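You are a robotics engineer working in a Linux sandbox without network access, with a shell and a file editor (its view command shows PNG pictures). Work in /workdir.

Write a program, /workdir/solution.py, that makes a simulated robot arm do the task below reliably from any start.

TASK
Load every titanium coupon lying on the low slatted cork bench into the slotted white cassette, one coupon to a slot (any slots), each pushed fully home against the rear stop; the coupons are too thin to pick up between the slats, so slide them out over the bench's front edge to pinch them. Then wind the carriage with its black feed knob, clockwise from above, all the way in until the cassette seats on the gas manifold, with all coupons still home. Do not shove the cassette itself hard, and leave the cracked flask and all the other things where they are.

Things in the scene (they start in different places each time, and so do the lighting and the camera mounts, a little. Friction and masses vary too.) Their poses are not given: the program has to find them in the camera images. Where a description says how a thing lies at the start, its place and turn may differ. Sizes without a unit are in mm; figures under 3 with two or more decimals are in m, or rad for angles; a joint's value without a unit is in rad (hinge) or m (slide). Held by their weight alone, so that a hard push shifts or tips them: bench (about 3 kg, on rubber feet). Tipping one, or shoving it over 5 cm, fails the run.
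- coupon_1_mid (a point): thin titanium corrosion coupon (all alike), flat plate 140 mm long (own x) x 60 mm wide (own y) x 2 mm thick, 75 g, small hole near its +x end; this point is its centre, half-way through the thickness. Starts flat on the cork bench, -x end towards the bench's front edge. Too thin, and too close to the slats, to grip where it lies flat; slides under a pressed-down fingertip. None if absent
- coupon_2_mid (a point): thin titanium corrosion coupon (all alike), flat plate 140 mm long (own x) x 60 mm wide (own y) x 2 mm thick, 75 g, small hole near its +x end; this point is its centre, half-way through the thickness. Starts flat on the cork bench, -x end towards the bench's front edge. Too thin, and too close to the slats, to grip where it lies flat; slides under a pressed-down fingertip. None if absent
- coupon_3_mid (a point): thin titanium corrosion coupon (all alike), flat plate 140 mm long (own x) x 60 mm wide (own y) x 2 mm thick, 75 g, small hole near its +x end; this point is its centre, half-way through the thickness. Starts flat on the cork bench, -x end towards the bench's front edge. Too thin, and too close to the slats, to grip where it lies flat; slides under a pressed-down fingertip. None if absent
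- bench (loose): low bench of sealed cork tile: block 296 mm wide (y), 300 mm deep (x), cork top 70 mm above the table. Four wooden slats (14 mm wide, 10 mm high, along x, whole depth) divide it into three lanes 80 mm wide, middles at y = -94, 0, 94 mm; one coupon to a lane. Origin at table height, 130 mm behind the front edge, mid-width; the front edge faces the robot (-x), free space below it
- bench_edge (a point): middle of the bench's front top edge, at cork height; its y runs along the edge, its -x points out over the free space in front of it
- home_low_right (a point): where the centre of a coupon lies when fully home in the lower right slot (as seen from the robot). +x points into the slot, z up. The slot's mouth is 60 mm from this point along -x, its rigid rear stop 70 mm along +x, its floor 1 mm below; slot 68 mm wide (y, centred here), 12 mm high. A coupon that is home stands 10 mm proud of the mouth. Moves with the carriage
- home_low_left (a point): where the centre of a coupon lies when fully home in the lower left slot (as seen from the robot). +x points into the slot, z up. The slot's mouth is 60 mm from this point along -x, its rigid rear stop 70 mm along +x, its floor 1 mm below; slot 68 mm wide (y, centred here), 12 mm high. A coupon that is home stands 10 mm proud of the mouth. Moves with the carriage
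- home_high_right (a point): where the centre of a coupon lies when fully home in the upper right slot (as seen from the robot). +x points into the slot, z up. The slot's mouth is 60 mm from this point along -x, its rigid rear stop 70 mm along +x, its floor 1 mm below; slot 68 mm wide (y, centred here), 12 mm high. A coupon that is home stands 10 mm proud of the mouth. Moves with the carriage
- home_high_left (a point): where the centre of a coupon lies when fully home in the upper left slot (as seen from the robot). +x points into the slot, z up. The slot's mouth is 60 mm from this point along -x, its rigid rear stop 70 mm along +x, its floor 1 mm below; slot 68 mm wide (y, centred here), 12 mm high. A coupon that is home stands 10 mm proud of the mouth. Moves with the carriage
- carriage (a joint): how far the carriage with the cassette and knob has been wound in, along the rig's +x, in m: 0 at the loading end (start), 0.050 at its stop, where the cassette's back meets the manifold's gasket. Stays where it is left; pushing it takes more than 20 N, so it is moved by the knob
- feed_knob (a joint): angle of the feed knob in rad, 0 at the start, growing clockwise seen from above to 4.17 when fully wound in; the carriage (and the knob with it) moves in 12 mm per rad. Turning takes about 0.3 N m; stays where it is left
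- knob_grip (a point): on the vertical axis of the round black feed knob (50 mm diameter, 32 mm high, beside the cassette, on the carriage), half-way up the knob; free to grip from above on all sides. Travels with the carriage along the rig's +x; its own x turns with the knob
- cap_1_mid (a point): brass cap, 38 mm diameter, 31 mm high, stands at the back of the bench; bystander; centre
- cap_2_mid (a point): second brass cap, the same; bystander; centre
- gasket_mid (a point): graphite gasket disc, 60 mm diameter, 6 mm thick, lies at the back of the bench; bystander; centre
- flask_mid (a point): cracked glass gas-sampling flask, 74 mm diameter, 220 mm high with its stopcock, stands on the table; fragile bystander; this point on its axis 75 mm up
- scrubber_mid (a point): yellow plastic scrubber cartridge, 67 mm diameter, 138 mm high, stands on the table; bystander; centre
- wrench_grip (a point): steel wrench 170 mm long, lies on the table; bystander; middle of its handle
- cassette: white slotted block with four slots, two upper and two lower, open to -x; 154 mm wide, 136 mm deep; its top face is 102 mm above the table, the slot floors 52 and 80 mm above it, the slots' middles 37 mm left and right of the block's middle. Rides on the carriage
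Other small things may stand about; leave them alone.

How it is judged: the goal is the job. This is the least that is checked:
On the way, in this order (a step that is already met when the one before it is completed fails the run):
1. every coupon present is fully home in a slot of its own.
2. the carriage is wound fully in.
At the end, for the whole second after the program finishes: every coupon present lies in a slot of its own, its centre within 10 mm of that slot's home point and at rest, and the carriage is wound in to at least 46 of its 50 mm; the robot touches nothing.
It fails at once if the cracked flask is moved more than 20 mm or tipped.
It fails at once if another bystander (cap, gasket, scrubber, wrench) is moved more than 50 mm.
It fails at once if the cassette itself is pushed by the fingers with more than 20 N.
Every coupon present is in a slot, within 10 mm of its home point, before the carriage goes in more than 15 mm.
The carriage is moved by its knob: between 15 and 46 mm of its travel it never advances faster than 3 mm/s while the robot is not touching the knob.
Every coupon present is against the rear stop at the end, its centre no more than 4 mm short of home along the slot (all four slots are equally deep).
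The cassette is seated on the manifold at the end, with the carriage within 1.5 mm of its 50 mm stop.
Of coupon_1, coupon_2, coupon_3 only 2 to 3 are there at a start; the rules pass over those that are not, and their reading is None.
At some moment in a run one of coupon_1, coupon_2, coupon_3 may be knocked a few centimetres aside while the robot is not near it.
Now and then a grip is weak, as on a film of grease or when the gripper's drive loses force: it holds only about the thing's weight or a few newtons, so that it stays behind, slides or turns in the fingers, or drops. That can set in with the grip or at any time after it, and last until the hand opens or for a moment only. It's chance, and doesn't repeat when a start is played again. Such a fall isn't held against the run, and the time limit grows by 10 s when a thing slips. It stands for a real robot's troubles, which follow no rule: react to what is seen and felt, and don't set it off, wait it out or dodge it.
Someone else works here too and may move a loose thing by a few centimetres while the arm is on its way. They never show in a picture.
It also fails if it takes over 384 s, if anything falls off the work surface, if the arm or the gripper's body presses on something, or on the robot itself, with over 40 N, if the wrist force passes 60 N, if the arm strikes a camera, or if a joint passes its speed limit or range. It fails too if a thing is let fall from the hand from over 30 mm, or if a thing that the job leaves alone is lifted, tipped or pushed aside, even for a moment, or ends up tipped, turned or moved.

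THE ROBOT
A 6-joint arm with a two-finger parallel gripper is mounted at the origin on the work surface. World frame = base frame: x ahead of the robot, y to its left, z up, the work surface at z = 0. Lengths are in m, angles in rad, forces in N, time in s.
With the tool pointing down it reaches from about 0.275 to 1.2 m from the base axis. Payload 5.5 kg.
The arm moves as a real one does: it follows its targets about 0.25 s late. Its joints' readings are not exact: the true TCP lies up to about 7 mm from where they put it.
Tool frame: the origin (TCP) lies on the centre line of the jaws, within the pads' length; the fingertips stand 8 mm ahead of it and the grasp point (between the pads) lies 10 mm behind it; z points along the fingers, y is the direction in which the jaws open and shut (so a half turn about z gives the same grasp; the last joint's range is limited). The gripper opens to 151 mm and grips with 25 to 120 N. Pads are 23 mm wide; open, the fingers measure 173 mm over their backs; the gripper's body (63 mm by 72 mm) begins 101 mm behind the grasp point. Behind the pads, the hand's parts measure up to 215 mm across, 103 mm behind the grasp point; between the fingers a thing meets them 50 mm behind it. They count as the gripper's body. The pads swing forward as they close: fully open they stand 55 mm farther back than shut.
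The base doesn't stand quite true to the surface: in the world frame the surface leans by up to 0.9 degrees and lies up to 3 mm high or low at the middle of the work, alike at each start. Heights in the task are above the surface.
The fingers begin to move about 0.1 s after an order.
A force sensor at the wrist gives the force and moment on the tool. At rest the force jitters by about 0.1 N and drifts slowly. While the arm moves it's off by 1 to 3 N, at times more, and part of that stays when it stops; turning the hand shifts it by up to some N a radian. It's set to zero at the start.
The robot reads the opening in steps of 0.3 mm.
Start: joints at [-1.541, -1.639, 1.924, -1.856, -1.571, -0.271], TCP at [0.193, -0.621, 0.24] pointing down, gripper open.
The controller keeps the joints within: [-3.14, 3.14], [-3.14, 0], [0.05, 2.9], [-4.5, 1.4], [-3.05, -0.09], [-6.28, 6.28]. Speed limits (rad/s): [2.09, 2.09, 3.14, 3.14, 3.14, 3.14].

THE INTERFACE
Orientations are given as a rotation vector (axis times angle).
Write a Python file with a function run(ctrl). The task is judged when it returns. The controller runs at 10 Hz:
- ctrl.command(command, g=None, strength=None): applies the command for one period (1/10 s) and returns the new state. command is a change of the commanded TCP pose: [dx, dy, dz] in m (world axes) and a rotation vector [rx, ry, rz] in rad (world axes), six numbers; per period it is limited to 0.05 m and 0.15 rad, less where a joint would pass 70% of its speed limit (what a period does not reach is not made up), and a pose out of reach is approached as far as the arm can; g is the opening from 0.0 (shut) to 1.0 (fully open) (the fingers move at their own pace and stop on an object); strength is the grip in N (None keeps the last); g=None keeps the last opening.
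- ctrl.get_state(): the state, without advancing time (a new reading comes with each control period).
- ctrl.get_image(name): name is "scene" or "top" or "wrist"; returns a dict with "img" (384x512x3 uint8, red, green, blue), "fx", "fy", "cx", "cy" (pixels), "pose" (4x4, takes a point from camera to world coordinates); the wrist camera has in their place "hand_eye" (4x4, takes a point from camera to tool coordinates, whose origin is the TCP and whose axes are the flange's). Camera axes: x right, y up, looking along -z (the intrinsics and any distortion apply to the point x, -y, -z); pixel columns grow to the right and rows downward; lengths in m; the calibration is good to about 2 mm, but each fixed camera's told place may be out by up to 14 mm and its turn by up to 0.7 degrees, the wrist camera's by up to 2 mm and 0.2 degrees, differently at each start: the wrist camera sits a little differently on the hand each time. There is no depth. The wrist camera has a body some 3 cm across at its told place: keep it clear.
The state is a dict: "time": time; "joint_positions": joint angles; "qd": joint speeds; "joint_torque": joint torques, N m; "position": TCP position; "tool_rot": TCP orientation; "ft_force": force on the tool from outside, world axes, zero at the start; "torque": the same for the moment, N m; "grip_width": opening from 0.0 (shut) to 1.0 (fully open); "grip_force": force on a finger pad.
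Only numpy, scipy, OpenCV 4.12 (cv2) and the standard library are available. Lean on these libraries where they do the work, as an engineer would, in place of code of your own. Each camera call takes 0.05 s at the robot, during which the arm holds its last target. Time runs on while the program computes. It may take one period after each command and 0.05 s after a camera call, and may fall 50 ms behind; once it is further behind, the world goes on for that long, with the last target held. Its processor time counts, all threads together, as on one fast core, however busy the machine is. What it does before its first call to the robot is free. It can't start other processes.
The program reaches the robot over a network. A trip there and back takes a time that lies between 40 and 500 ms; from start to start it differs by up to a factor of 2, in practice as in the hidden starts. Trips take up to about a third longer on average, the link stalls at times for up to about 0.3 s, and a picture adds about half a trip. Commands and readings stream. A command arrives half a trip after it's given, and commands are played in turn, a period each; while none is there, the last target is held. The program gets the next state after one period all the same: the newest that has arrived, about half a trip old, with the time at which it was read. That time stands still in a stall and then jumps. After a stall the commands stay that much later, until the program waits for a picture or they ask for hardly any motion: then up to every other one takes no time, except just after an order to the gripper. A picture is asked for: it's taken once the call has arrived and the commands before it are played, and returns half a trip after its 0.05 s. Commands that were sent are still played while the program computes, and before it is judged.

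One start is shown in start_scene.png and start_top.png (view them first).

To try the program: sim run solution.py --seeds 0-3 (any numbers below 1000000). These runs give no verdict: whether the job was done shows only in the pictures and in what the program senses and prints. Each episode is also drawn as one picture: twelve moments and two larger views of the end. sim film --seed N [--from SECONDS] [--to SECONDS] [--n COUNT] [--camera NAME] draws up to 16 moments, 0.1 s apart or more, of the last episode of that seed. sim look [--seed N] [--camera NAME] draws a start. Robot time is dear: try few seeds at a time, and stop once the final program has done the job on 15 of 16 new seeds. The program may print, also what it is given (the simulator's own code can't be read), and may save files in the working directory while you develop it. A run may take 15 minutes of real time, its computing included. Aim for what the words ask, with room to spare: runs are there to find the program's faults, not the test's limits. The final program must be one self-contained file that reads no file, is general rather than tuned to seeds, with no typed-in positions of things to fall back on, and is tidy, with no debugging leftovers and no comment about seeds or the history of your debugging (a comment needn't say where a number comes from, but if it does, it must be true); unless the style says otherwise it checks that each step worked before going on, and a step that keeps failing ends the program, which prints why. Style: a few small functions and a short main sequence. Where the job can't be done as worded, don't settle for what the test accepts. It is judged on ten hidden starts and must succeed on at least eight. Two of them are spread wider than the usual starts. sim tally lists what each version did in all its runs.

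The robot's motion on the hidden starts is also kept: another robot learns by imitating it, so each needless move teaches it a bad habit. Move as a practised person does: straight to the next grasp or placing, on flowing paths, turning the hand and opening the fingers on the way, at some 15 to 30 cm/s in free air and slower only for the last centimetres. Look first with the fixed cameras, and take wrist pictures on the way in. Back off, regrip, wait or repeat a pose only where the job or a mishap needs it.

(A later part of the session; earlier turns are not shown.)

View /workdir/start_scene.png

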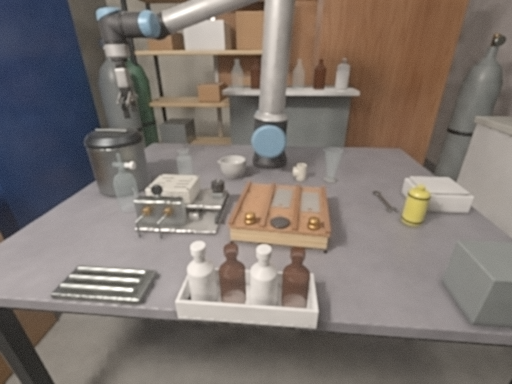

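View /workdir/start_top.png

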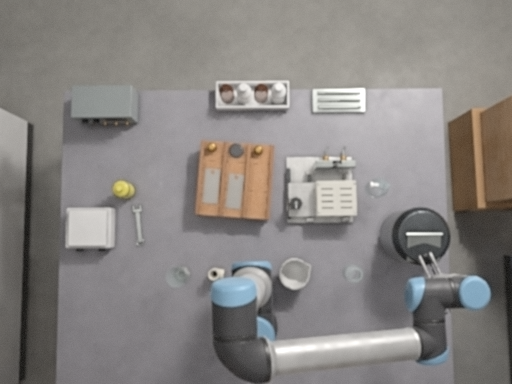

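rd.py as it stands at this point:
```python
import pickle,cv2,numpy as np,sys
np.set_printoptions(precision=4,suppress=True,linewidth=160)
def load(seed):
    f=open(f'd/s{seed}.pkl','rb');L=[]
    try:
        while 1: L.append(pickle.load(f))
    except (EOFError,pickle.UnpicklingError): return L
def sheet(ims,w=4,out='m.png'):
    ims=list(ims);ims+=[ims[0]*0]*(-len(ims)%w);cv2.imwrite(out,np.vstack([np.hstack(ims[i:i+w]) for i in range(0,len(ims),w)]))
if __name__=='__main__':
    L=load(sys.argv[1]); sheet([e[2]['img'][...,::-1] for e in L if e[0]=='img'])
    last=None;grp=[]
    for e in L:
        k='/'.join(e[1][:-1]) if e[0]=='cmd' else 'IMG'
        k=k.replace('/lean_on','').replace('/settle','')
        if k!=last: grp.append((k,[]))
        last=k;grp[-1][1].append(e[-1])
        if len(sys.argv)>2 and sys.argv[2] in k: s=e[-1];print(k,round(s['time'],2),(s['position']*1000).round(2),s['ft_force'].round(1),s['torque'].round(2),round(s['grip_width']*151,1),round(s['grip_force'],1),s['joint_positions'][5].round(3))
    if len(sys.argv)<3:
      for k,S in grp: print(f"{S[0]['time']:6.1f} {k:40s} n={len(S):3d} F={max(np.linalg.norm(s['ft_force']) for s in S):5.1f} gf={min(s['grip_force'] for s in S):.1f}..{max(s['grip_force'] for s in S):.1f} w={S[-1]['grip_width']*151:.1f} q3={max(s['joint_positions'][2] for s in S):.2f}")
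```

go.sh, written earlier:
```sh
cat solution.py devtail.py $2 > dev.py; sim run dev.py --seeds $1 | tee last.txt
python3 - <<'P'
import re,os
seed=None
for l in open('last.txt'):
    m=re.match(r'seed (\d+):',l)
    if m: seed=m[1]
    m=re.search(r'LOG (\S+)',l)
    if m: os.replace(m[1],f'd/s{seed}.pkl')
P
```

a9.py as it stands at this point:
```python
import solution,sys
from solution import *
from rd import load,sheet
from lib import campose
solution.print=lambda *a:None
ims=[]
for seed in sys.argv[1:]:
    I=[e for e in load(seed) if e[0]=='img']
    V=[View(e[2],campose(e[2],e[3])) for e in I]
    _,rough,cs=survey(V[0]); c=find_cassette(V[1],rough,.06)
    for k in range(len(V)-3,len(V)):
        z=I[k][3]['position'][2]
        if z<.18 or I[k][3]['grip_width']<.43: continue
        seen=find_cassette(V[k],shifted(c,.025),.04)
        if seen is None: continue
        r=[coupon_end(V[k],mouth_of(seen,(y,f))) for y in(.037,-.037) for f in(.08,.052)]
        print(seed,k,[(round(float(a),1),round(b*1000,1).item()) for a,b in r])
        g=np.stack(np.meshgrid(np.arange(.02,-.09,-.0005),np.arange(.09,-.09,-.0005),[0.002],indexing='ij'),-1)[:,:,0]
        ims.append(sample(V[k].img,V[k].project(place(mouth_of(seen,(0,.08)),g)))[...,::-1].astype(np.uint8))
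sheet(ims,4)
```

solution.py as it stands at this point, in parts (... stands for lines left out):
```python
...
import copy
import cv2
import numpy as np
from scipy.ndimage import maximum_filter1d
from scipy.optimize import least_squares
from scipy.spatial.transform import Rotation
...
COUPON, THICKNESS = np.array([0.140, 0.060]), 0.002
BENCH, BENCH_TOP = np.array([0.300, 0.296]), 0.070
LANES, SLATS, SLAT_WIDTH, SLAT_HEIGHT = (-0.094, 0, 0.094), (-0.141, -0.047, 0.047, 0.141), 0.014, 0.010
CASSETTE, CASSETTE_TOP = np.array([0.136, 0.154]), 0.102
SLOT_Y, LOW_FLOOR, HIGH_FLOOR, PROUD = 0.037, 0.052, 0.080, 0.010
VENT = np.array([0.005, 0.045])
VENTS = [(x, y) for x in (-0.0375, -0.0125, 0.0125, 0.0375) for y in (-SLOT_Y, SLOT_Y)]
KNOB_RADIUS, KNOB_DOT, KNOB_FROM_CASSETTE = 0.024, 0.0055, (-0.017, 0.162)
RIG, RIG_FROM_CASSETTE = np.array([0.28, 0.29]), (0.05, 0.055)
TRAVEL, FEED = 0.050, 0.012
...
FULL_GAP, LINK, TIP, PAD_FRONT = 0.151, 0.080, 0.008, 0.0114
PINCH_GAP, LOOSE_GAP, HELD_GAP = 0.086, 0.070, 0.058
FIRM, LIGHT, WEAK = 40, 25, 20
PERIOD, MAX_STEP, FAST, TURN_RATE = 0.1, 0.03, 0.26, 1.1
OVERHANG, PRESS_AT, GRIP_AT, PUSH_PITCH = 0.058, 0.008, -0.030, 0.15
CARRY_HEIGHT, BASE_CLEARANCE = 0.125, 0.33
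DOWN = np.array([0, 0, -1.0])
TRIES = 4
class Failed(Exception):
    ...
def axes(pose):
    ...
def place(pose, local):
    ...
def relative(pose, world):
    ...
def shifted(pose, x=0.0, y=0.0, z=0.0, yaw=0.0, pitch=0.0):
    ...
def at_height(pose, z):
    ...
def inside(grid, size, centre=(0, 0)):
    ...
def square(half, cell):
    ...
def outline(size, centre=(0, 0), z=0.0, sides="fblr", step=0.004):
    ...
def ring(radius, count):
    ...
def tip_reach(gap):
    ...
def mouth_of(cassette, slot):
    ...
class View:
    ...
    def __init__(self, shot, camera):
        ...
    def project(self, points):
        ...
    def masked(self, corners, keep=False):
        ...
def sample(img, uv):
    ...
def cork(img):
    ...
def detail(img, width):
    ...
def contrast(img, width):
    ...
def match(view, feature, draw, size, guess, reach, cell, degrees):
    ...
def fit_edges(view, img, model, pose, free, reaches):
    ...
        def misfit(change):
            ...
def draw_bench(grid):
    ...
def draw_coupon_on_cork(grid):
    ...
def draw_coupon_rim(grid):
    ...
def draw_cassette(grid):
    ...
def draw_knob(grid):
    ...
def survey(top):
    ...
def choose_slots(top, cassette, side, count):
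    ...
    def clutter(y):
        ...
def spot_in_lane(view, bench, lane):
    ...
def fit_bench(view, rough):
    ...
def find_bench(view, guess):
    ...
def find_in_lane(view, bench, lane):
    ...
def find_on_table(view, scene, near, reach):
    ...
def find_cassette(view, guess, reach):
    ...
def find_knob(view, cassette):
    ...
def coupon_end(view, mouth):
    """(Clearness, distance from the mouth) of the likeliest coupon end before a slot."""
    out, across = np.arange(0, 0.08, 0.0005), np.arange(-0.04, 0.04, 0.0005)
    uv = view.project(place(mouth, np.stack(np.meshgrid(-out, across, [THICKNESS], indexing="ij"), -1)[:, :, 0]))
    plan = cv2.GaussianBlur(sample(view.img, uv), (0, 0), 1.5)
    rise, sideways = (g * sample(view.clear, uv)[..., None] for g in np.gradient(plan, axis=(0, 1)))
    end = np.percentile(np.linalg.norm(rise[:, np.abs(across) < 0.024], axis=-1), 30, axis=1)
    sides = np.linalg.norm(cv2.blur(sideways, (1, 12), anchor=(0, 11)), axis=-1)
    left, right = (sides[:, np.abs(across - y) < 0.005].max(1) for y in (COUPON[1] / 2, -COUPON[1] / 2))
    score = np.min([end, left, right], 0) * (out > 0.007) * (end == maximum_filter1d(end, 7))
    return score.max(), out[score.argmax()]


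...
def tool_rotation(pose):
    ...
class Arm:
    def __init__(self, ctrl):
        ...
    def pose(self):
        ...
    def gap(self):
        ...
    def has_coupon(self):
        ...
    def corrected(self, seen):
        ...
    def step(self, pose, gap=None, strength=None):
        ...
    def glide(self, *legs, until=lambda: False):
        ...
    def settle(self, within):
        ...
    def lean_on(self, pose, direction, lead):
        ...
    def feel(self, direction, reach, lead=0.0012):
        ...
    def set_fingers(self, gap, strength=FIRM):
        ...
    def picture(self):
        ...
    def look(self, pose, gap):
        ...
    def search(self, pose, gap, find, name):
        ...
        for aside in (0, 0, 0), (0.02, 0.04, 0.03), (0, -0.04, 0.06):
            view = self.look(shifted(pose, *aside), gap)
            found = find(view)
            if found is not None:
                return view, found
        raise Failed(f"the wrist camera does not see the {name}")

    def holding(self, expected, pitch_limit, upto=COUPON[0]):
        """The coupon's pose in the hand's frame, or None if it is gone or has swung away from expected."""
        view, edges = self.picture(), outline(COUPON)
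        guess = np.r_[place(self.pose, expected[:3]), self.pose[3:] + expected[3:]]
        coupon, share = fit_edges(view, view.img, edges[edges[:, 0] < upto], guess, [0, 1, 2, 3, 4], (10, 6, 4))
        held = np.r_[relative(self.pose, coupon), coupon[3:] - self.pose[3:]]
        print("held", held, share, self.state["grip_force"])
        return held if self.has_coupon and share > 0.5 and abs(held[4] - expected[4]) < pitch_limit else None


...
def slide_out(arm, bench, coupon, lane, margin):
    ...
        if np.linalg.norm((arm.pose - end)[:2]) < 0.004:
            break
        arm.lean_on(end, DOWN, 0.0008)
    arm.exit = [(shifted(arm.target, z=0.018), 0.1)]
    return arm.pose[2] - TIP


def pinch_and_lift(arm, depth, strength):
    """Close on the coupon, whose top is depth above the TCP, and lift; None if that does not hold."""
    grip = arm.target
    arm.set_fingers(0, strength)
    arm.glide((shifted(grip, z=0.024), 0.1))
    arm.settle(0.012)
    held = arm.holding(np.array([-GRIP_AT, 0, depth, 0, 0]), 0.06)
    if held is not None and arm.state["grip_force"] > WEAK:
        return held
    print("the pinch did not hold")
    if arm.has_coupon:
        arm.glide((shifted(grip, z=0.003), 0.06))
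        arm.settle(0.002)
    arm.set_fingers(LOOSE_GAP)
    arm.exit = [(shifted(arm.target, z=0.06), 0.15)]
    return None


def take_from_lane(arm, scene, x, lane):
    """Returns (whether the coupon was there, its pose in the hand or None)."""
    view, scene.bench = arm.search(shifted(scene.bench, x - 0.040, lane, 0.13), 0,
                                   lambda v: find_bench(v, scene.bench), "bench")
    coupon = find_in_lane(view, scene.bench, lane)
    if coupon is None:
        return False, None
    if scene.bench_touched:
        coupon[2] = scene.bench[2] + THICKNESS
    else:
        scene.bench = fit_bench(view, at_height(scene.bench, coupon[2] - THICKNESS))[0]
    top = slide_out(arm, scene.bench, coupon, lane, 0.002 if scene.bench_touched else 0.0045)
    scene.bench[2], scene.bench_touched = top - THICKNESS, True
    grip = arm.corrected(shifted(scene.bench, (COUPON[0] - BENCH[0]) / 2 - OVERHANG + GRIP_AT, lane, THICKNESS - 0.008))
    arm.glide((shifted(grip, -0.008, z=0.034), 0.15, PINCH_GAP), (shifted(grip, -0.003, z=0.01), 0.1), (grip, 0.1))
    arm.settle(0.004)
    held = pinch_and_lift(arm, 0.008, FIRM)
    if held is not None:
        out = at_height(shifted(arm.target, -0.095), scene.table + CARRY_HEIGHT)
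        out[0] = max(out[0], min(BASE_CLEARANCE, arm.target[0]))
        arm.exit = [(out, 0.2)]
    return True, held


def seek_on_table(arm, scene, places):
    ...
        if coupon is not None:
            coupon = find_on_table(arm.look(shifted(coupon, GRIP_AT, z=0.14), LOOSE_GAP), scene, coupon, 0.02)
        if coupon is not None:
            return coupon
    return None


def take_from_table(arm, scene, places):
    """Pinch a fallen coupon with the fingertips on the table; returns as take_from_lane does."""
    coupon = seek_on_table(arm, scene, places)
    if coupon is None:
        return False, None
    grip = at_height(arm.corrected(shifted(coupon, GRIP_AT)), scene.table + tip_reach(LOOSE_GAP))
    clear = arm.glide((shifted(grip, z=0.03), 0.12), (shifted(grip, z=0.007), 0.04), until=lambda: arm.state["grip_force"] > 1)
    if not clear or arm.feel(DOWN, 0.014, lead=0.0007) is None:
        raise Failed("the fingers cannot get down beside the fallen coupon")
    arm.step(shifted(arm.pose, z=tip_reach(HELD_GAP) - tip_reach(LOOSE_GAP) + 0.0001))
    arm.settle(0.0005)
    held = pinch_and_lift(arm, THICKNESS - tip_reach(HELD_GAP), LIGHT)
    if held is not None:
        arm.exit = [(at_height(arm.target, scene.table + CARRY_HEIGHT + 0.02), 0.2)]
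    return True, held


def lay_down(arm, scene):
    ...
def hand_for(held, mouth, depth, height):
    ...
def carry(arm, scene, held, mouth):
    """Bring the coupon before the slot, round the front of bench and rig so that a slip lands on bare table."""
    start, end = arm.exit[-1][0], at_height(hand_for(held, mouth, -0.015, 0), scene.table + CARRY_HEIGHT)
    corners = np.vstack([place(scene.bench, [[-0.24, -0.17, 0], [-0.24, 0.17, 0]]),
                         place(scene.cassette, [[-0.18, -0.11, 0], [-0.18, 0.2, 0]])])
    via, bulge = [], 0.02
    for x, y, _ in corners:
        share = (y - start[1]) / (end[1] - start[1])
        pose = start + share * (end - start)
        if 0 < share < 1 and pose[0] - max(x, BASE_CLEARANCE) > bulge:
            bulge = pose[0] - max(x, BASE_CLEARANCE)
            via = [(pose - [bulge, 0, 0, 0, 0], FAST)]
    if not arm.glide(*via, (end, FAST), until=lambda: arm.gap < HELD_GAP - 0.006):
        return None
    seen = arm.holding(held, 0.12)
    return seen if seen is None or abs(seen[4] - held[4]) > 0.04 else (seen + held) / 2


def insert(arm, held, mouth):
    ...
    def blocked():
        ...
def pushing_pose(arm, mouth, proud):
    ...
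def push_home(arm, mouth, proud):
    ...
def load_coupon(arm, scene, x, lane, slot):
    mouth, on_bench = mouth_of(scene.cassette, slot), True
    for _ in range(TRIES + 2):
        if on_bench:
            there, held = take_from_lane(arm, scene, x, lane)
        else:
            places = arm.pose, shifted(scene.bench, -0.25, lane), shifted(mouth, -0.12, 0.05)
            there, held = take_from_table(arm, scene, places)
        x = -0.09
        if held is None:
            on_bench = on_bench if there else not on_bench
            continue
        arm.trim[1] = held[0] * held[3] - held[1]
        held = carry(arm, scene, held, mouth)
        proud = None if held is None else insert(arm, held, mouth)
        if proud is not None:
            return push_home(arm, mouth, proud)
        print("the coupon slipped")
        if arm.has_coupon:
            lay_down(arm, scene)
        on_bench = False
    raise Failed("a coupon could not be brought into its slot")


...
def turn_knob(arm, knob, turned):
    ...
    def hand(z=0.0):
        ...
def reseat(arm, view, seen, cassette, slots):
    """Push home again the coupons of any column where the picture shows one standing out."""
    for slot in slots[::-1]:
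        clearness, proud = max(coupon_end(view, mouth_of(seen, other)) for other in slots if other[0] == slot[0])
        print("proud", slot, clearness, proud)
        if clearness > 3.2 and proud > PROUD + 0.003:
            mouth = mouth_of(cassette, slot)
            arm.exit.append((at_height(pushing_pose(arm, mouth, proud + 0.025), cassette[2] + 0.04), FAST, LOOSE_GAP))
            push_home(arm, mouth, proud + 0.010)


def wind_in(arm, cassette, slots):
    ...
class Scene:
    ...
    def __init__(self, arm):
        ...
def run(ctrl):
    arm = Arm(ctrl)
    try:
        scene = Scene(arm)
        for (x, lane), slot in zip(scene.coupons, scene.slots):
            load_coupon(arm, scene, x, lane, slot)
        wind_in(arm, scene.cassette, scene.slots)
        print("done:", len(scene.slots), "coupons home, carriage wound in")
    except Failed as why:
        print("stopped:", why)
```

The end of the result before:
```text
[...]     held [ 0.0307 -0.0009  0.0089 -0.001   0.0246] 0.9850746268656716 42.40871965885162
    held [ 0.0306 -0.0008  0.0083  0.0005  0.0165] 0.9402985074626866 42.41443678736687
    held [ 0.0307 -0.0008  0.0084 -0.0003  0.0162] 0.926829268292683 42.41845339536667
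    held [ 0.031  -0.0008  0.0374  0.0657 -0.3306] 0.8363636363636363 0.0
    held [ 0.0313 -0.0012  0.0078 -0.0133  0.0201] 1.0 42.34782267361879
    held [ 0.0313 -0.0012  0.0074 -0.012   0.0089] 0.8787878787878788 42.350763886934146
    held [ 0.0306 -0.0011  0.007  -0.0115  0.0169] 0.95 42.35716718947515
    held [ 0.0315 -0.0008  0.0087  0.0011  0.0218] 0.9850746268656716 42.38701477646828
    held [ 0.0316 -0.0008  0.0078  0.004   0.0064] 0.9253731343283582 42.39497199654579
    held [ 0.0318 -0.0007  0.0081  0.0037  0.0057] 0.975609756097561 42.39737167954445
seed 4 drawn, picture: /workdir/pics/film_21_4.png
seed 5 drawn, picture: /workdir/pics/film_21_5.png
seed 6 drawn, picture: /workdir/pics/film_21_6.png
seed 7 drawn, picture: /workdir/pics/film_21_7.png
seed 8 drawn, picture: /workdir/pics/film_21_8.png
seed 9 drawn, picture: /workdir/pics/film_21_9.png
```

```bash
cd /workdir; mv d/log_2273190.pkl d/s7.pkl; mv d/log_2275085.pkl d/s8.pkl; mv d/log_2275752.pkl d/s9.pkl; cat > a10.py <<'E'
from rd import *
ims=[]
for s,ks in ((8,(3,4,5)),(5,(3,4,5))):
    I=[e for e in load(s) if e[0]=='img']
    for k in ks:
        ims.append(cv2.resize(I[k][2]['img'][:290,130:340,::-1],None,fx=3,fy=3,interpolation=cv2.INTER_CUBIC)); print(I[k][3]['qd'])
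sheet(ims,3)
E
python3 a10.py
```

View /workdir/m.png

View /workdir/pics/film_21_4.png

```text
[-0.0002 -0.0082 -0.0078  0.018   0.0003 -0.0002]
[ 0.2823  0.0976 -0.0447 -0.0495  0.0005  0.3006]
[-0.0006  0.0205 -0.0106 -0.011  -0.0007 -0.0015]
[-0.0003 -0.0079 -0.0081  0.0157  0.0008  0.0002]
[-0.1267  0.187  -0.1103 -0.0729 -0.0113 -0.1749]
[ 0.016   0.011  -0.0075 -0.0039 -0.0003  0.0158]
```

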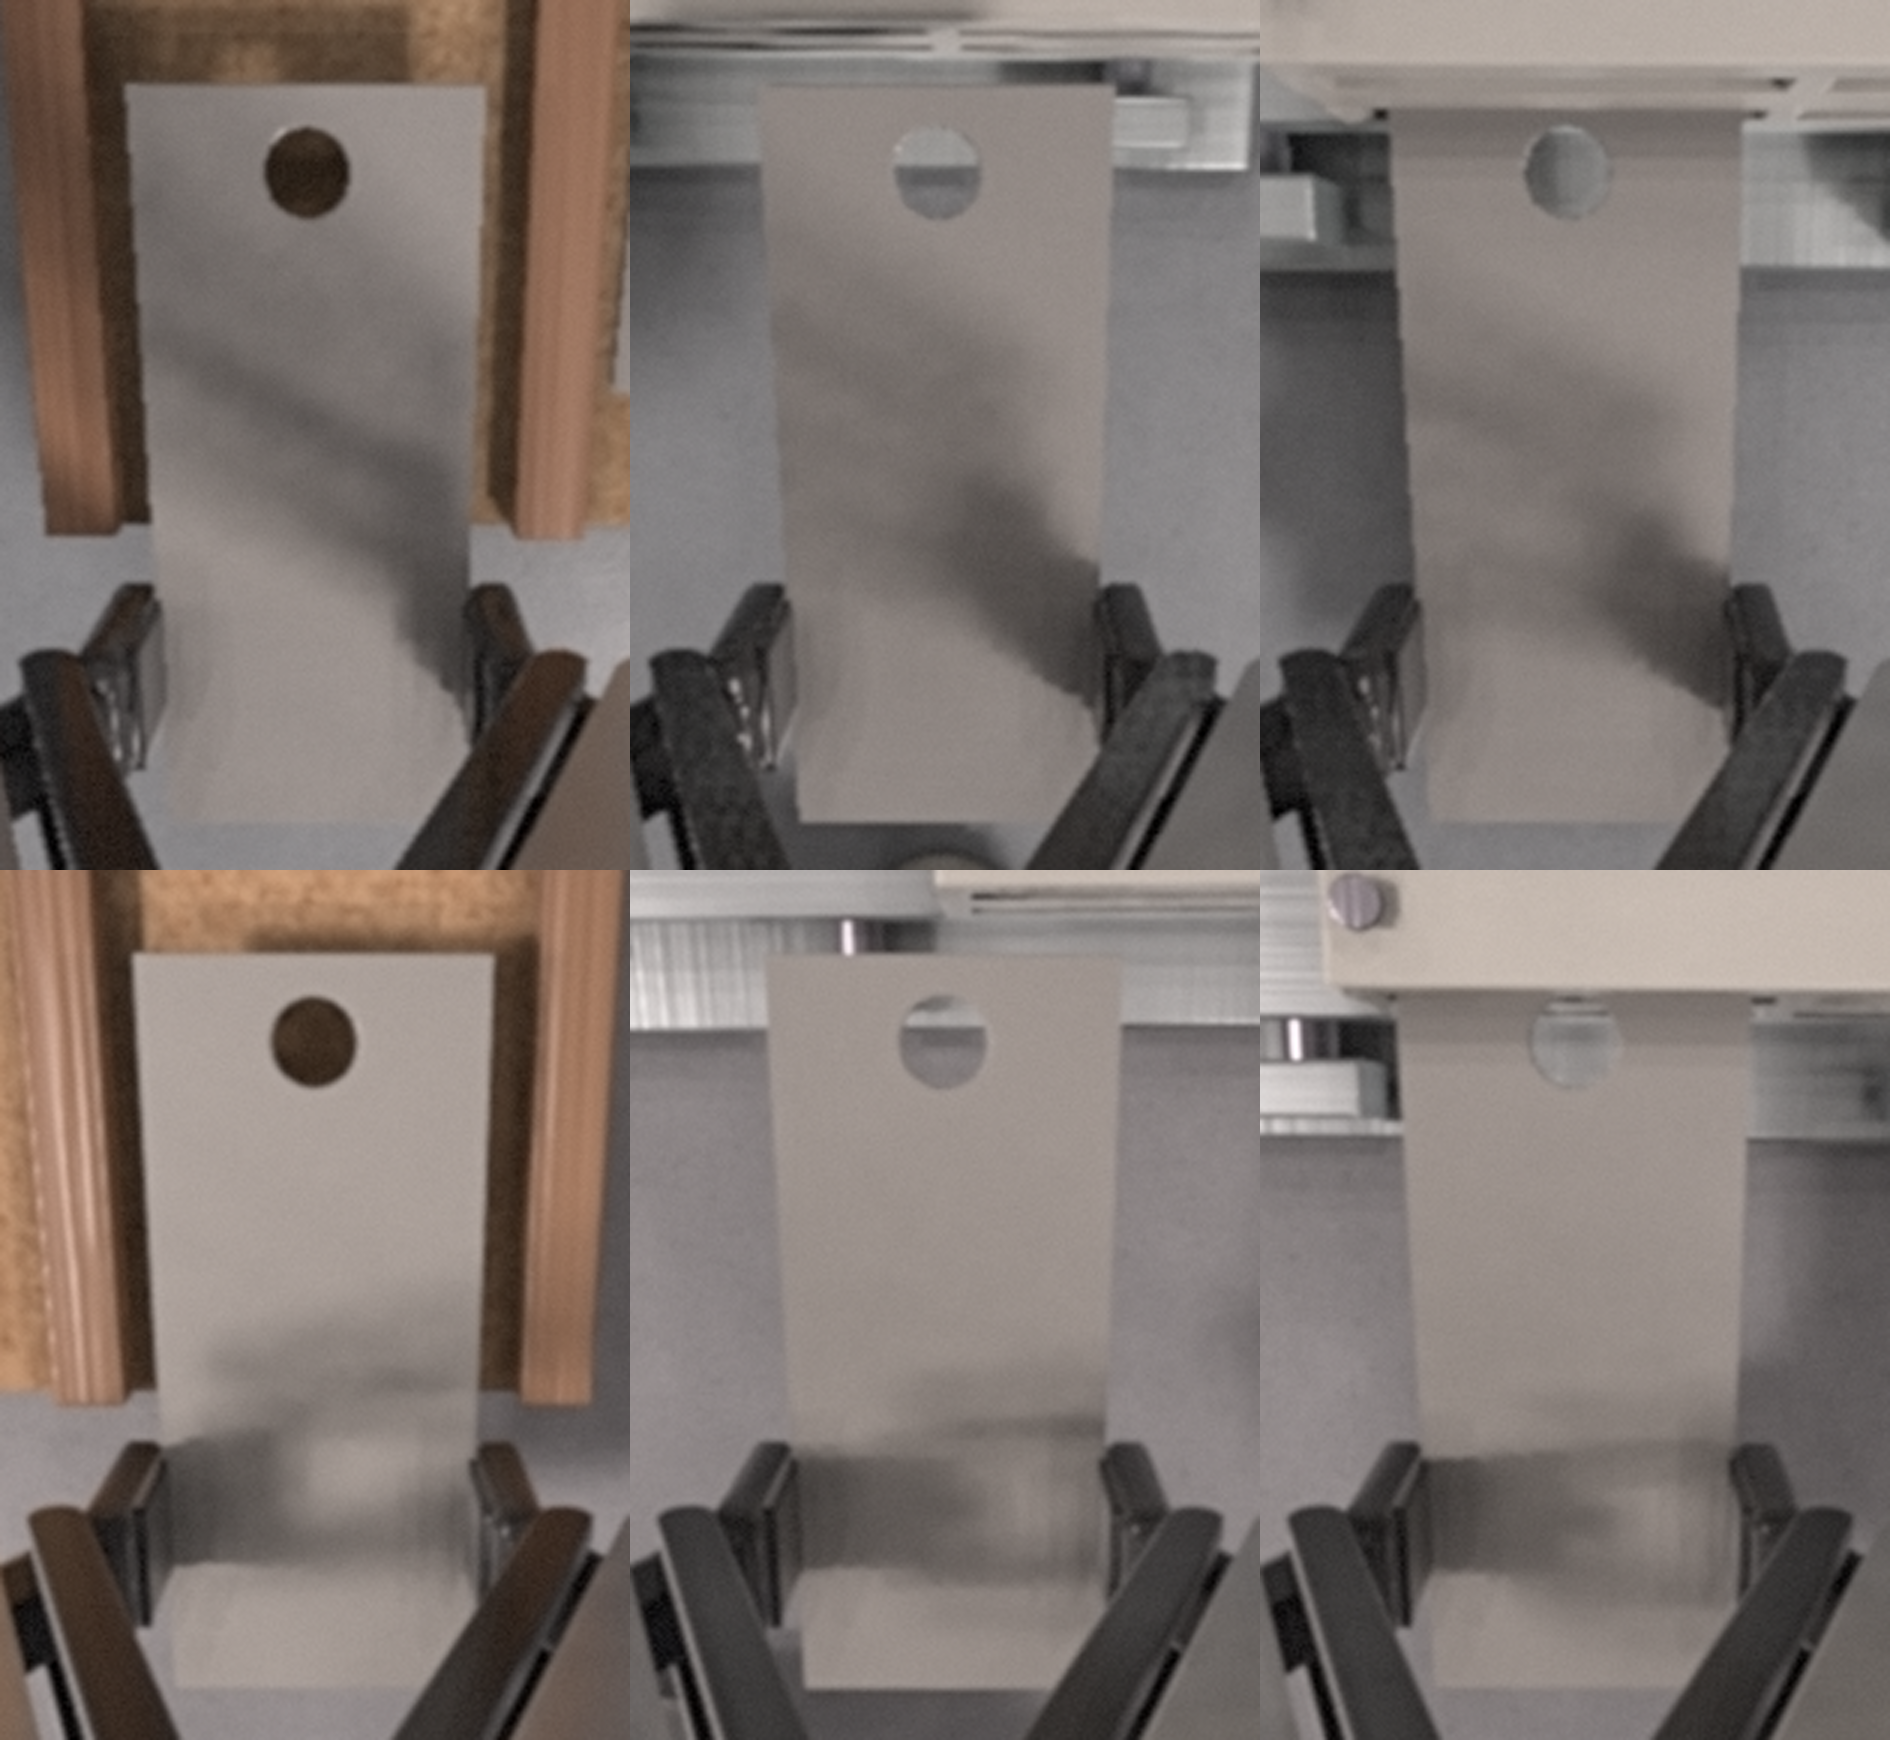

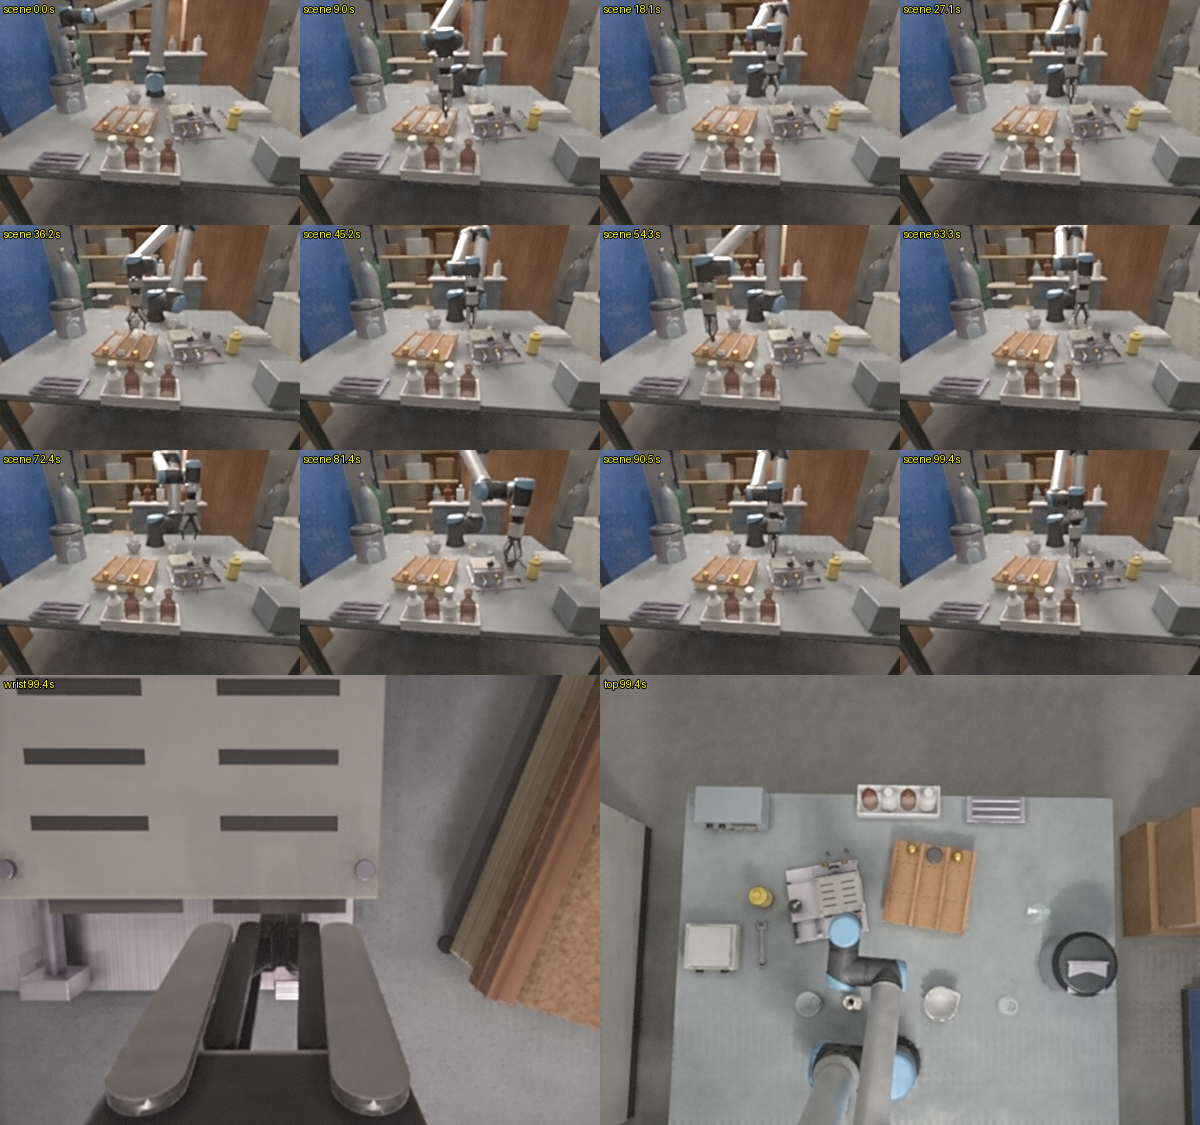

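```bash
cd /workdir; python3 - <<'E'
s=open('solution.py').read()
def rep(a,b):
    global s
    assert a in s,a
    s=s.replace(a,b)
rep("def holding(self, expected, pitch_limit, upto=COUPON[0]):","def holding(self, expected, pitch_limit, reach=3, upto=COUPON[0]):")
rep("[0, 1, 2, 3, 4], (10, 6, 4))","[0, 1, 2, 3, 4], (reach, 3, 3))")
rep("self.has_coupon and share > 0.5","self.has_coupon and share > 0.62")
rep("depth, 0, 0]), 0.06)","depth, 0, 0]), 0.06, reach=8)")
rep("seen = arm.holding(held, 0.12)","seen = arm.holding(held, 0.10)")
rep("""    score = np.min([end, left, right], 0) *""","""    streaks = sides[:, np.abs(across) < 0.022].max(1)
    score = np.min([end, left - streaks, right - streaks], 0) *""")
rep("""        print("stopped:", why)
""","""        print("stopped:", why)
    arm.glide()
""")
open('solution.py','w').write(s)
E
sed -i 's/range(len(V)-3,len(V))/range(len(V)-3,len(V))/' a9.py; python3 a9.py 0 1 2 3 7 9
cat > a11.py <<'E'
import solution,sys
from solution import *
from rd import load
# replay the in-hand checks on logged pictures
class C:
    def get_state(s): return s.st
    def get_image(s,n): return s.im
for seed in sys.argv[1:]:
    L=load(seed);c=C();held=None;print('seed',seed)
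    for i,e in enumerate(L):
        if e[0]!='img' or L[i-1][0]!='cmd': continue
        n=L[i-1][1]; c.st,c.im=e[3],e[2]; arm=Arm(c)
        y,p,_=Rotation.from_rotvec(c.st['tool_rot']).as_euler('ZYX');arm.target[3:]=y,-p
        if 'pinch_and_lift' in n: held=arm.holding(np.array([.03,0,-.0006 if 'take_from_table' in n else .008,0,0]),.06,reach=8)
        elif held is not None and 'carry' in n: print('  c',end='');arm.holding(held,.1)
        elif held is not None and 'insert' in n: print('  i',end='');arm.holding(held,.07,upto=.045)
E
python3 a11.py 1 5 8 9 3 | awk '{print}' | cut -c1-90
```

View /workdir/m.png

```text
0 10 [(7.9, 10.0), (5.4, 11.0), (5.4, 10.0), (0.9, 11.0)]
0 11 [(7.6, 10.0), (7.7, 10.0), (-0.0, 0.0), (1.0, 10.0)]
1 20 [(11.2, 10.5), (10.6, 11.5), (0.2, 59.5), (0.5, 11.0)]
1 21 [(4.8, 10.5), (-0.0, 0.0), (1.2, 10.0), (1.0, 10.5)]
2 11 [(3.2, 11.0), (-0.0, 0.0), (0.1, 34.5), (0.3, 74.0)]
2 12 [(6.5, 10.0), (5.6, 10.0), (9.7, 9.5), (-0.0, 0.0)]
3 21 [(0.7, 10.0), (5.4, 35.5), (4.6, 16.0), (0.5, 21.5)]
3 22 [(9.8, 32.5), (9.4, 35.5), (0.1, 10.0), (0.1, 37.5)]
3 23 [(4.2, 33.5), (4.0, 36.5), (-0.0, 0.0), (-0.0, 0.0)]
7 10 [(2.0, 10.0), (1.9, 11.0), (3.2, 10.0), (-0.0, 0.0)]
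7 11 [(2.2, 10.0), (1.8, 10.5), (10.9, 28.0), (-0.0, 0.0)]
9 16 [(0.1, 11.0), (5.2, 55.0), (0.2, 75.0), (1.0, 11.0)]
9 17 [(2.2, 9.5), (2.0, 10.0), (-0.0, 0.0), (1.0, 10.5)]
seed 1
held [ 0.0326  0.0008  0.0073 -0.0167  0.0065] 0.9848484848484849 42.35595867270604
held [ 0.0309  0.0011 -0.0018 -0.0086 -0.0106] 1.0 42.446296691960015
  cheld [ 0.0307  0.0013 -0.0021 -0.0124 -0.0095] 0.9558823529411765 42.45899742128586
  iheld [ 0.0305  0.0012 -0.0021 -0.0096 -0.0034] 0.9761904761904762 42.462670133625124
held [ 0.0318  0.0013  0.0077 -0.0022  0.0151] 1.0 42.400464713573456
  cheld [ 0.032  -0.0006  0.0094  0.0173 -0.0478] 0.45454545454545453 44.80761075974442
held [ 0.0287  0.0011 -0.0104  0.0251  0.0443] 0.3709677419354839 0.0
held [ 0.0294  0.0012 -0.0013 -0.0085  0.0049] 0.9850746268656716 42.427508709806716
  cheld [ 0.0292  0.0012 -0.0016 -0.0064  0.0007] 0.9692307692307692 42.44053233993327
  iheld [ 0.0304  0.0012 -0.0013 -0.0069 -0.0115] 0.9047619047619048 42.44336177489458
seed 5
held [ 0.0315 -0.0006  0.0079 -0.0038  0.024 ] 1.0 42.36446410417557
  cheld [ 0.0316 -0.0006  0.0073 -0.0018  0.0036] 0.9393939393939394 42.37183928489685
  iheld [ 0.0311 -0.0005  0.007  -0.0035  0.0214] 0.975609756097561 42.37403467297554
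held [ 0.0309 -0.0003 -0.0017  0.006  -0.0042] 0.9722222222222222 26.5769165931124
  cheld [ 0.0305 -0.0002 -0.0023  0.004   0.0091] 0.8611111111111112 26.58759923571779
  iheld [ 0.0306 -0.0003 -0.002   0.0044  0.0121] 0.9565217391304348 26.590857637274894
held [ 0.0306 -0.0002 -0.0021  0.004   0.0069] 0.9722222222222222 26.57675317808753
  cheld [ 0.0301 -0.0001 -0.0024  0.0025  0.0113] 0.9027777777777778 26.588478874546126
held [ 0.0308 -0.0003 -0.0016  0.0064 -0.0015] 0.9583333333333334 26.575053473497974
  cheld [ 0.0306 -0.0002 -0.0022  0.0052  0.0083] 0.8333333333333334 26.586616461281665
  iheld [ 0.0304 -0.0002 -0.002   0.0037  0.0163] 0.9782608695652174 26.589959537959658
held [ 0.0308 -0.0003 -0.002   0.0054  0.0032] 0.9722222222222222 26.575626318299328
  cheld [ 0.0306 -0.0002 -0.0023  0.0041  0.0079] 0.8055555555555556 26.58853103268484
  iheld [ 0.0311 -0.0003 -0.0016  0.0049  0.0053] 0.9347826086956522 26.591722342564026
held [ 0.0308 -0.0003 -0.0018  0.0052 -0.0036] 0.9722222222222222 26.577457789462642
  cheld [ 0.0306 -0.0002 -0.0022  0.0043  0.0097] 0.8055555555555556 26.58820942386228
  iheld [ 0.0305 -0.0002 -0.0021  0.0037  0.0139] 0.9565217391304348 26.591487379264436
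seed 8
held [ 0.0313  0.0007  0.0083 -0.0022  0.002 ] 0.9538461538461539 42.385977655649185
  cheld [ 0.031   0.0006  0.007   0.0008 -0.0086] 0.9538461538461539 42.393828481435776
  iheld [ 0.0304  0.0008  0.0069 -0.0062  0.0116] 1.0 42.396138310432434
held [ 0.0303  0.0011 -0.0018  0.0078 -0.0121] 0.9855072463768116 26.595765687088715
  cheld [ 0.0302  0.001  -0.0015  0.0093 -0.0201] 0.8985507246376812 26.61107187217567
held [ 0.0301  0.0011 -0.0016  0.0065 -0.0179] 0.9571428571428572 26.59680796408793
  cheld [ 0.03    0.0009 -0.0015  0.0093 -0.0151] 0.855072463768116 26.61166488091112
  iheld [ 0.0287  0.001  -0.0021  0.005   0.0102] 0.9761904761904762 26.614175291906577
held [ 0.03    0.0011 -0.0015  0.0094 -0.0057] 0.9857142857142858 26.593262410751777
  cheld [ 0.0299  0.001  -0.0013  0.0091 -0.0112] 0.8840579710144928 26.608426715101814
held [ 0.03    0.001  -0.0014  0.0085 -0.0094] 1.0 26.59689004169195
  cheld [ 0.03    0.0009 -0.0015  0.0102 -0.0152] 0.9 26.61230108307791
  iheld [ 0.0285  0.0011 -0.0022  0.0049  0.0127] 0.9534883720930233 26.614701452781446
held [ 0.0304  0.0011 -0.0018  0.0106 -0.0124] 1.0 26.593055726989405
  cheld [ 0.0306  0.0009 -0.0013  0.0127 -0.0271] 0.8285714285714286 26.606400604796363
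  iheld [ 0.029   0.0011 -0.0022  0.0068  0.011 ] 0.9772727272727273 26.60949607437942
seed 9
held [ 0.0307 -0.0009  0.009  -0.001   0.0247] 0.9850746268656716 42.40871965885162
  cheld [ 0.0306 -0.0008  0.0083  0.0004  0.016 ] 0.9253731343283582 42.41443678736687
  iheld [ 0.0306 -0.0008  0.0084  0.0007  0.0188] 0.9512195121951219 42.41845339536667
held [ 0.0351 -0.0031  0.0098  0.057  -0.4139] 0.7704918032786885 0.0
held [ 0.0313 -0.0012  0.0078 -0.0136  0.0207] 0.9850746268656716 42.34782267361879
  cheld [ 0.0313 -0.0012  0.0074 -0.0124  0.0094] 0.8805970149253731 42.350763886934146
  iheld [ 0.0307 -0.0011  0.0071 -0.0127  0.0168] 0.9512195121951219 42.35716718947515
held [ 0.0316 -0.0008  0.0087  0.0013  0.0219] 0.9850746268656716 42.38701477646828
  cheld [ 0.0316 -0.0008  0.0079  0.0048  0.0068] 0.9402985074626866 42.39497199654579
  iheld [ 0.0318 -0.0007  0.0082  0.0034  0.0076] 0.975609756097561 42.39737167954445
seed 3
held [ 0.0308  0.0001  0.0023 -0.0012 -0.18  ] 0.9692307692307692 2.1932417526841164
held [ 0.0307  0.      0.0097 -0.0008  0.0205] 1.0 42.42688491940498
held [ 0.0313 -0.     -0.001  -0.0034  0.0059] 0.9436619718309859 26.65492346844985
  cheld [ 0.0316  0.0001 -0.0008 -0.0019 -0.0155] 0.9420289855072463 26.668569033499807
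  iheld [ 0.0317  0.     -0.0003 -0.0006 -0.0122] 0.9545454545454546 26.67075259349076
held [ 0.0306  0.0011  0.0013  0.0051 -0.0331] 0.9193548387096774 0.0
held [ 0.0297 -0.0001  0.0099 -0.0033  0.0252] 1.0 42.371551394462585
  cheld [ 0.0298 -0.      0.0091 -0.0026  0.0016] 0.9692307692307692 42.38172098994255
  iheld [ 0.0282 -0.0001  0.0088 -0.0007  0.0379] 1.0 42.380875647068024
held [ 0.032  -0.0001  0.009  -0.0023  0.0144] 0.9846153846153847 42.4292828142643
  cheld [ 0.0322 -0.      0.0083 -0.0024 -0.0032] 0.9692307692307692 42.43670716881752
  iheld [ 0.0307 -0.      0.0079 -0.0019  0.0265] 0.9230769230769231 42.43859902024269
```

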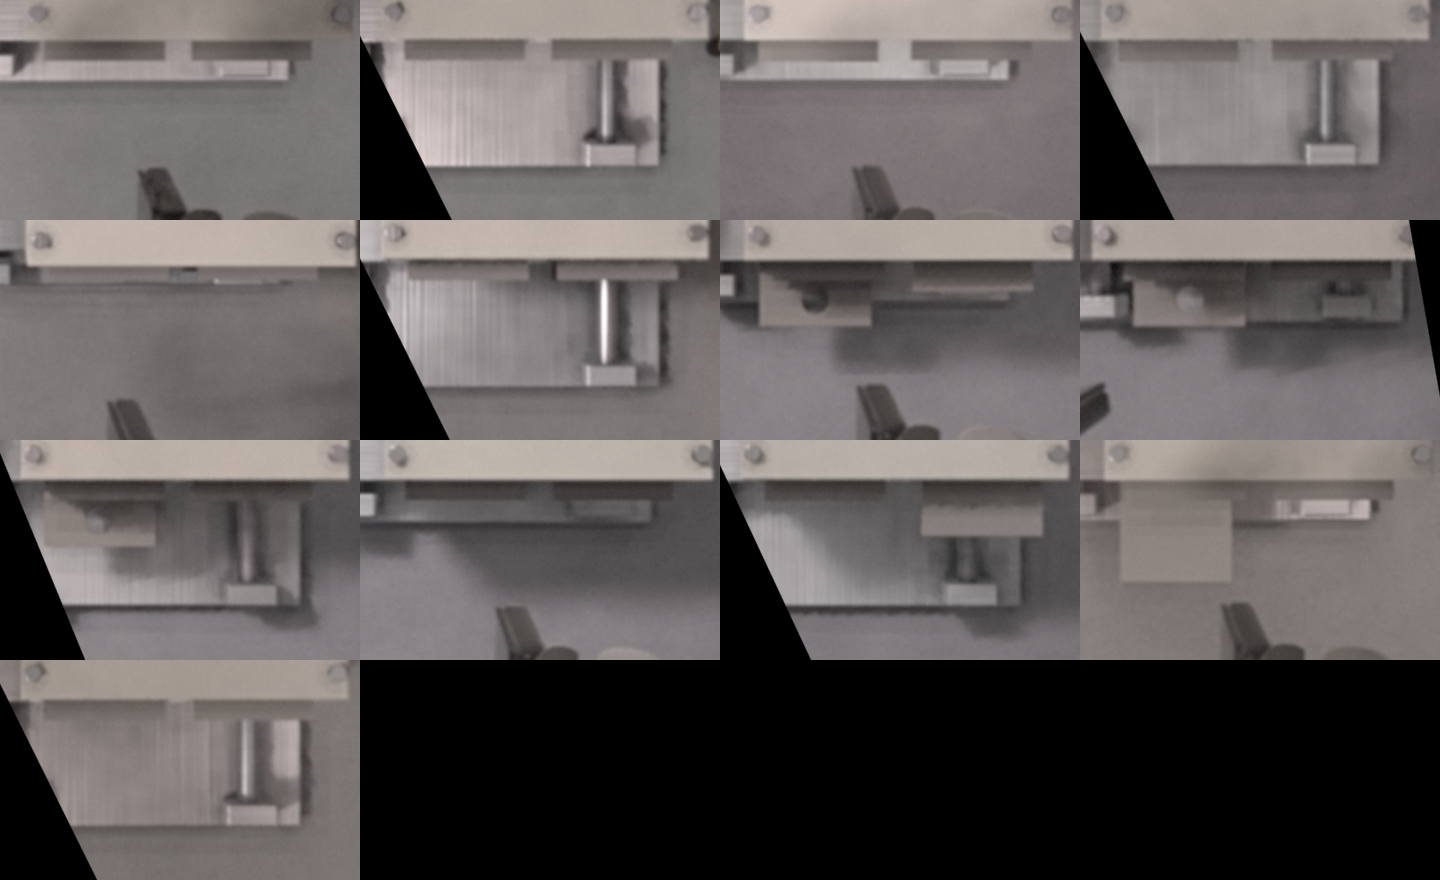

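```bash
cd /workdir; python3 - <<'E'
s=open('solution.py').read()
def rep(a,b):
    global s
    assert a in s,a
    s=s.replace(a,b)
rep("np.min([end, left - streaks, right - streaks], 0)","np.minimum(end, np.sqrt(left * right) - streaks)")
rep("clearness, proud = max(coupon_end(view, mouth_of(seen, other)) for other in slots if other[0] == slot[0])","clearness, proud = coupon_end(view, mouth_of(seen, slot))")
rep("the coupons of any column where the picture shows one standing out","each coupon that the picture shows standing out, upper ones first")
rep("clearness > 3.2","clearness > 1.2")
open('solution.py','w').write(s)
E
python3 a9.py 0 1 2 3 7 9;  bash go.sh 4-6 > /dev/null; cp last.txt l1.txt; bash go.sh 10-13 >/dev/null;  cat l1.txt last.txt | grep -E "^seed.*: |peaks|slip|pinch|stopped|done|travel|proud|table" | cut -c1-200
```

```text
0 10 [(9.4, 10.0), (7.7, 11.0), (7.7, 10.0), (3.8, 11.0)]
0 11 [(10.6, 10.0), (10.2, 10.0), (1.6, 9.5), (3.4, 10.0)]
1 20 [(11.2, 10.5), (10.6, 11.5), (3.5, 10.0), (4.4, 11.0)]
1 21 [(5.2, 10.5), (1.3, 11.0), (3.4, 10.0), (3.3, 10.5)]
2 11 [(5.2, 11.0), (1.5, 16.0), (0.2, 57.5), (0.3, 74.0)]
2 12 [(6.5, 10.0), (5.6, 10.0), (9.7, 9.5), (-0.0, 0.0)]
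3 21 [(3.0, 10.0), (5.4, 35.5), (5.2, 16.0), (1.7, 21.5)]
3 22 [(9.8, 32.5), (9.4, 35.5), (1.9, 10.0), (1.3, 11.5)]
3 23 [(5.2, 33.5), (5.1, 67.0), (0.1, 10.0), (-0.0, 0.0)]
7 10 [(3.5, 10.0), (3.4, 11.0), (3.5, 10.0), (0.9, 10.5)]
7 11 [(3.7, 10.0), (3.4, 10.5), (11.7, 28.0), (-0.0, 0.0)]
9 16 [(0.6, 11.0), (5.2, 55.0), (0.4, 10.0), (3.7, 21.0)]
9 17 [(2.2, 9.5), (2.0, 10.0), (0.0, 10.0), (1.8, 57.5)]
seed 4: ran (110.65 s, 0.53 s of it while the program computed)
  peaks (forces smoothed over 0.04 s; joint_speed as a share of its limit): {'wrist_N': 40.04, 'joint_speed': 0.38}
    the pinch did not hold
    the coupon slipped
    table 1 0.31085461378097534 [ 0.398   0.1443  0.0029 -1.3913  0.    ] 0.9897959183673469 1.0
    table 1 0.264104425907135 [ 0.4005  0.1453  0.0064 -1.396   0.    ] 0.9183673469387755 1.0
    stopped: the fingertips do not feel a coupon at the slot's mouth
seed 5: ran (65.61 s, 0.55 s of it while the program computed)
  peaks (forces smoothed over 0.04 s; joint_speed as a share of its limit): {'wrist_N': 16.91, 'joint_speed': 0.35}
    proud (np.float64(-0.037), 0.08) 3.054399 0.01
    proud (np.float64(0.037), 0.08) 3.95925 0.01
    travel 0.051663250018707425
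    proud (np.float64(-0.037), 0.08) -0.0 0.0
    proud (np.float64(0.037), 0.08) 6.146905 0.01
    done: 2 coupons home, carriage wound in
seed 6: ran (91.36 s, 0.75 s of it while the program computed)
  peaks (forces smoothed over 0.04 s; joint_speed as a share of its limit): {'wrist_N': 18.57, 'joint_speed': 0.39}; upsets: ['coupon_1 knocked at 21.8 s']
    the pinch did not hold
    table 1 0.31380385160446167 [ 0.4897  0.0921  0.0034 -1.6166  0.    ] 1.0 0.84566325
    table 1 0.29657769203186035 [ 0.4931  0.0994  0.0086 -1.6438  0.    ] 0.9876543209876543 0.8367347
    the pinch did not hold
    proud (np.float64(0.037), 0.08) 5.188326 0.0095
    proud (np.float64(-0.037), 0.08) 3.1650114 0.0095
    travel 0.050990134351260104
    proud (np.float64(0.037), 0.08) 3.556047 0.009000000000000001
    proud (np.float64(-0.037), 0.08) 1.0282158 0.01
    done: 2 coupons home, carriage wound in
seed 4 drawn, picture: /workdir/pics/film_24_4.png
seed 5 drawn, picture: /workdir/pics/film_24_5.png
seed 6 drawn, picture: /workdir/pics/film_24_6.png
seed 10: ran (84.38 s, 0.63 s of it while the program computed)
  peaks (forces smoothed over 0.04 s; joint_speed as a share of its limit): {'wrist_N': 15.51, 'joint_speed': 0.36}; upsets: ['coupon_2 knocked at 17.9 s']
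    proud (np.float64(0.037), 0.08) 5.99963 0.01
    proud (np.float64(-0.037), 0.08) 5.138463 0.01
    proud (0.037, 0.052) 5.6714573 0.011
    travel 0.05090879415560003
    proud (np.float64(0.037), 0.08) 5.481166 0.01
    proud (np.float64(-0.037), 0.08) -0.0 0.0
    proud (0.037, 0.052) 5.198538 0.0105
    done: 3 coupons home, carriage wound in
seed 11: ran (68.57 s, 0.65 s of it while the program computed)
  peaks (forces smoothed over 0.04 s; joint_speed as a share of its limit): {'wrist_N': 19.28, 'joint_speed': 0.4}; upsets: ['coupon_3 knocked at 25.7 s']
    proud (np.float64(0.037), 0.08) 4.264549 0.01
    proud (np.float64(-0.037), 0.08) 4.032267 0.0085
    travel 0.051117363775229206
    proud (np.float64(0.037), 0.08) 3.4152975 0.009000000000000001
    proud (np.float64(-0.037), 0.08) 3.4353917 0.0085
    done: 2 coupons home, carriage wound in
seed 12: ran (66.12 s, 0.64 s of it while the program computed)
  peaks (forces smoothed over 0.04 s; joint_speed as a share of its limit): {'wrist_N': 16.73, 'joint_speed': 0.37}; upsets: ['coupon_1 knocked at 16.7 s']
    proud (np.float64(-0.037), 0.08) 0.12695944 0.0565
    proud (np.float64(0.037), 0.08) 0.20796555 0.0545
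    travel 0.05183986085317956
    proud (np.float64(-0.037), 0.08) -0.0 0.0
    proud (np.float64(0.037), 0.08) 1.3106452 0.0095
    done: 2 coupons home, carriage wound in
seed 13: ran (71.38 s, 0.69 s of it while the program computed)
  peaks (forces smoothed over 0.04 s; joint_speed as a share of its limit): {'wrist_N': 17.86, 'joint_speed': 0.36}; upsets: ['coupon_1 knocked at 67.8 s']
    proud (np.float64(-0.037), 0.08) 0.507563 0.0095
    proud (np.float64(0.037), 0.08) 2.6845713 0.0095
    travel 0.05203724581536372
    proud (np.float64(-0.037), 0.08) 2.6912591 0.01
    proud (np.float64(0.037), 0.08) 5.1074443 0.01
    done: 2 coupons home, carriage wound in
seed 10 drawn, picture: /workdir/pics/film_28_10.png
seed 11 drawn, picture: /workdir/pics/film_28_11.png
seed 12 drawn, picture: /workdir/pics/film_28_12.png
seed 13 drawn, picture: /workdir/pics/film_28_13.png
```

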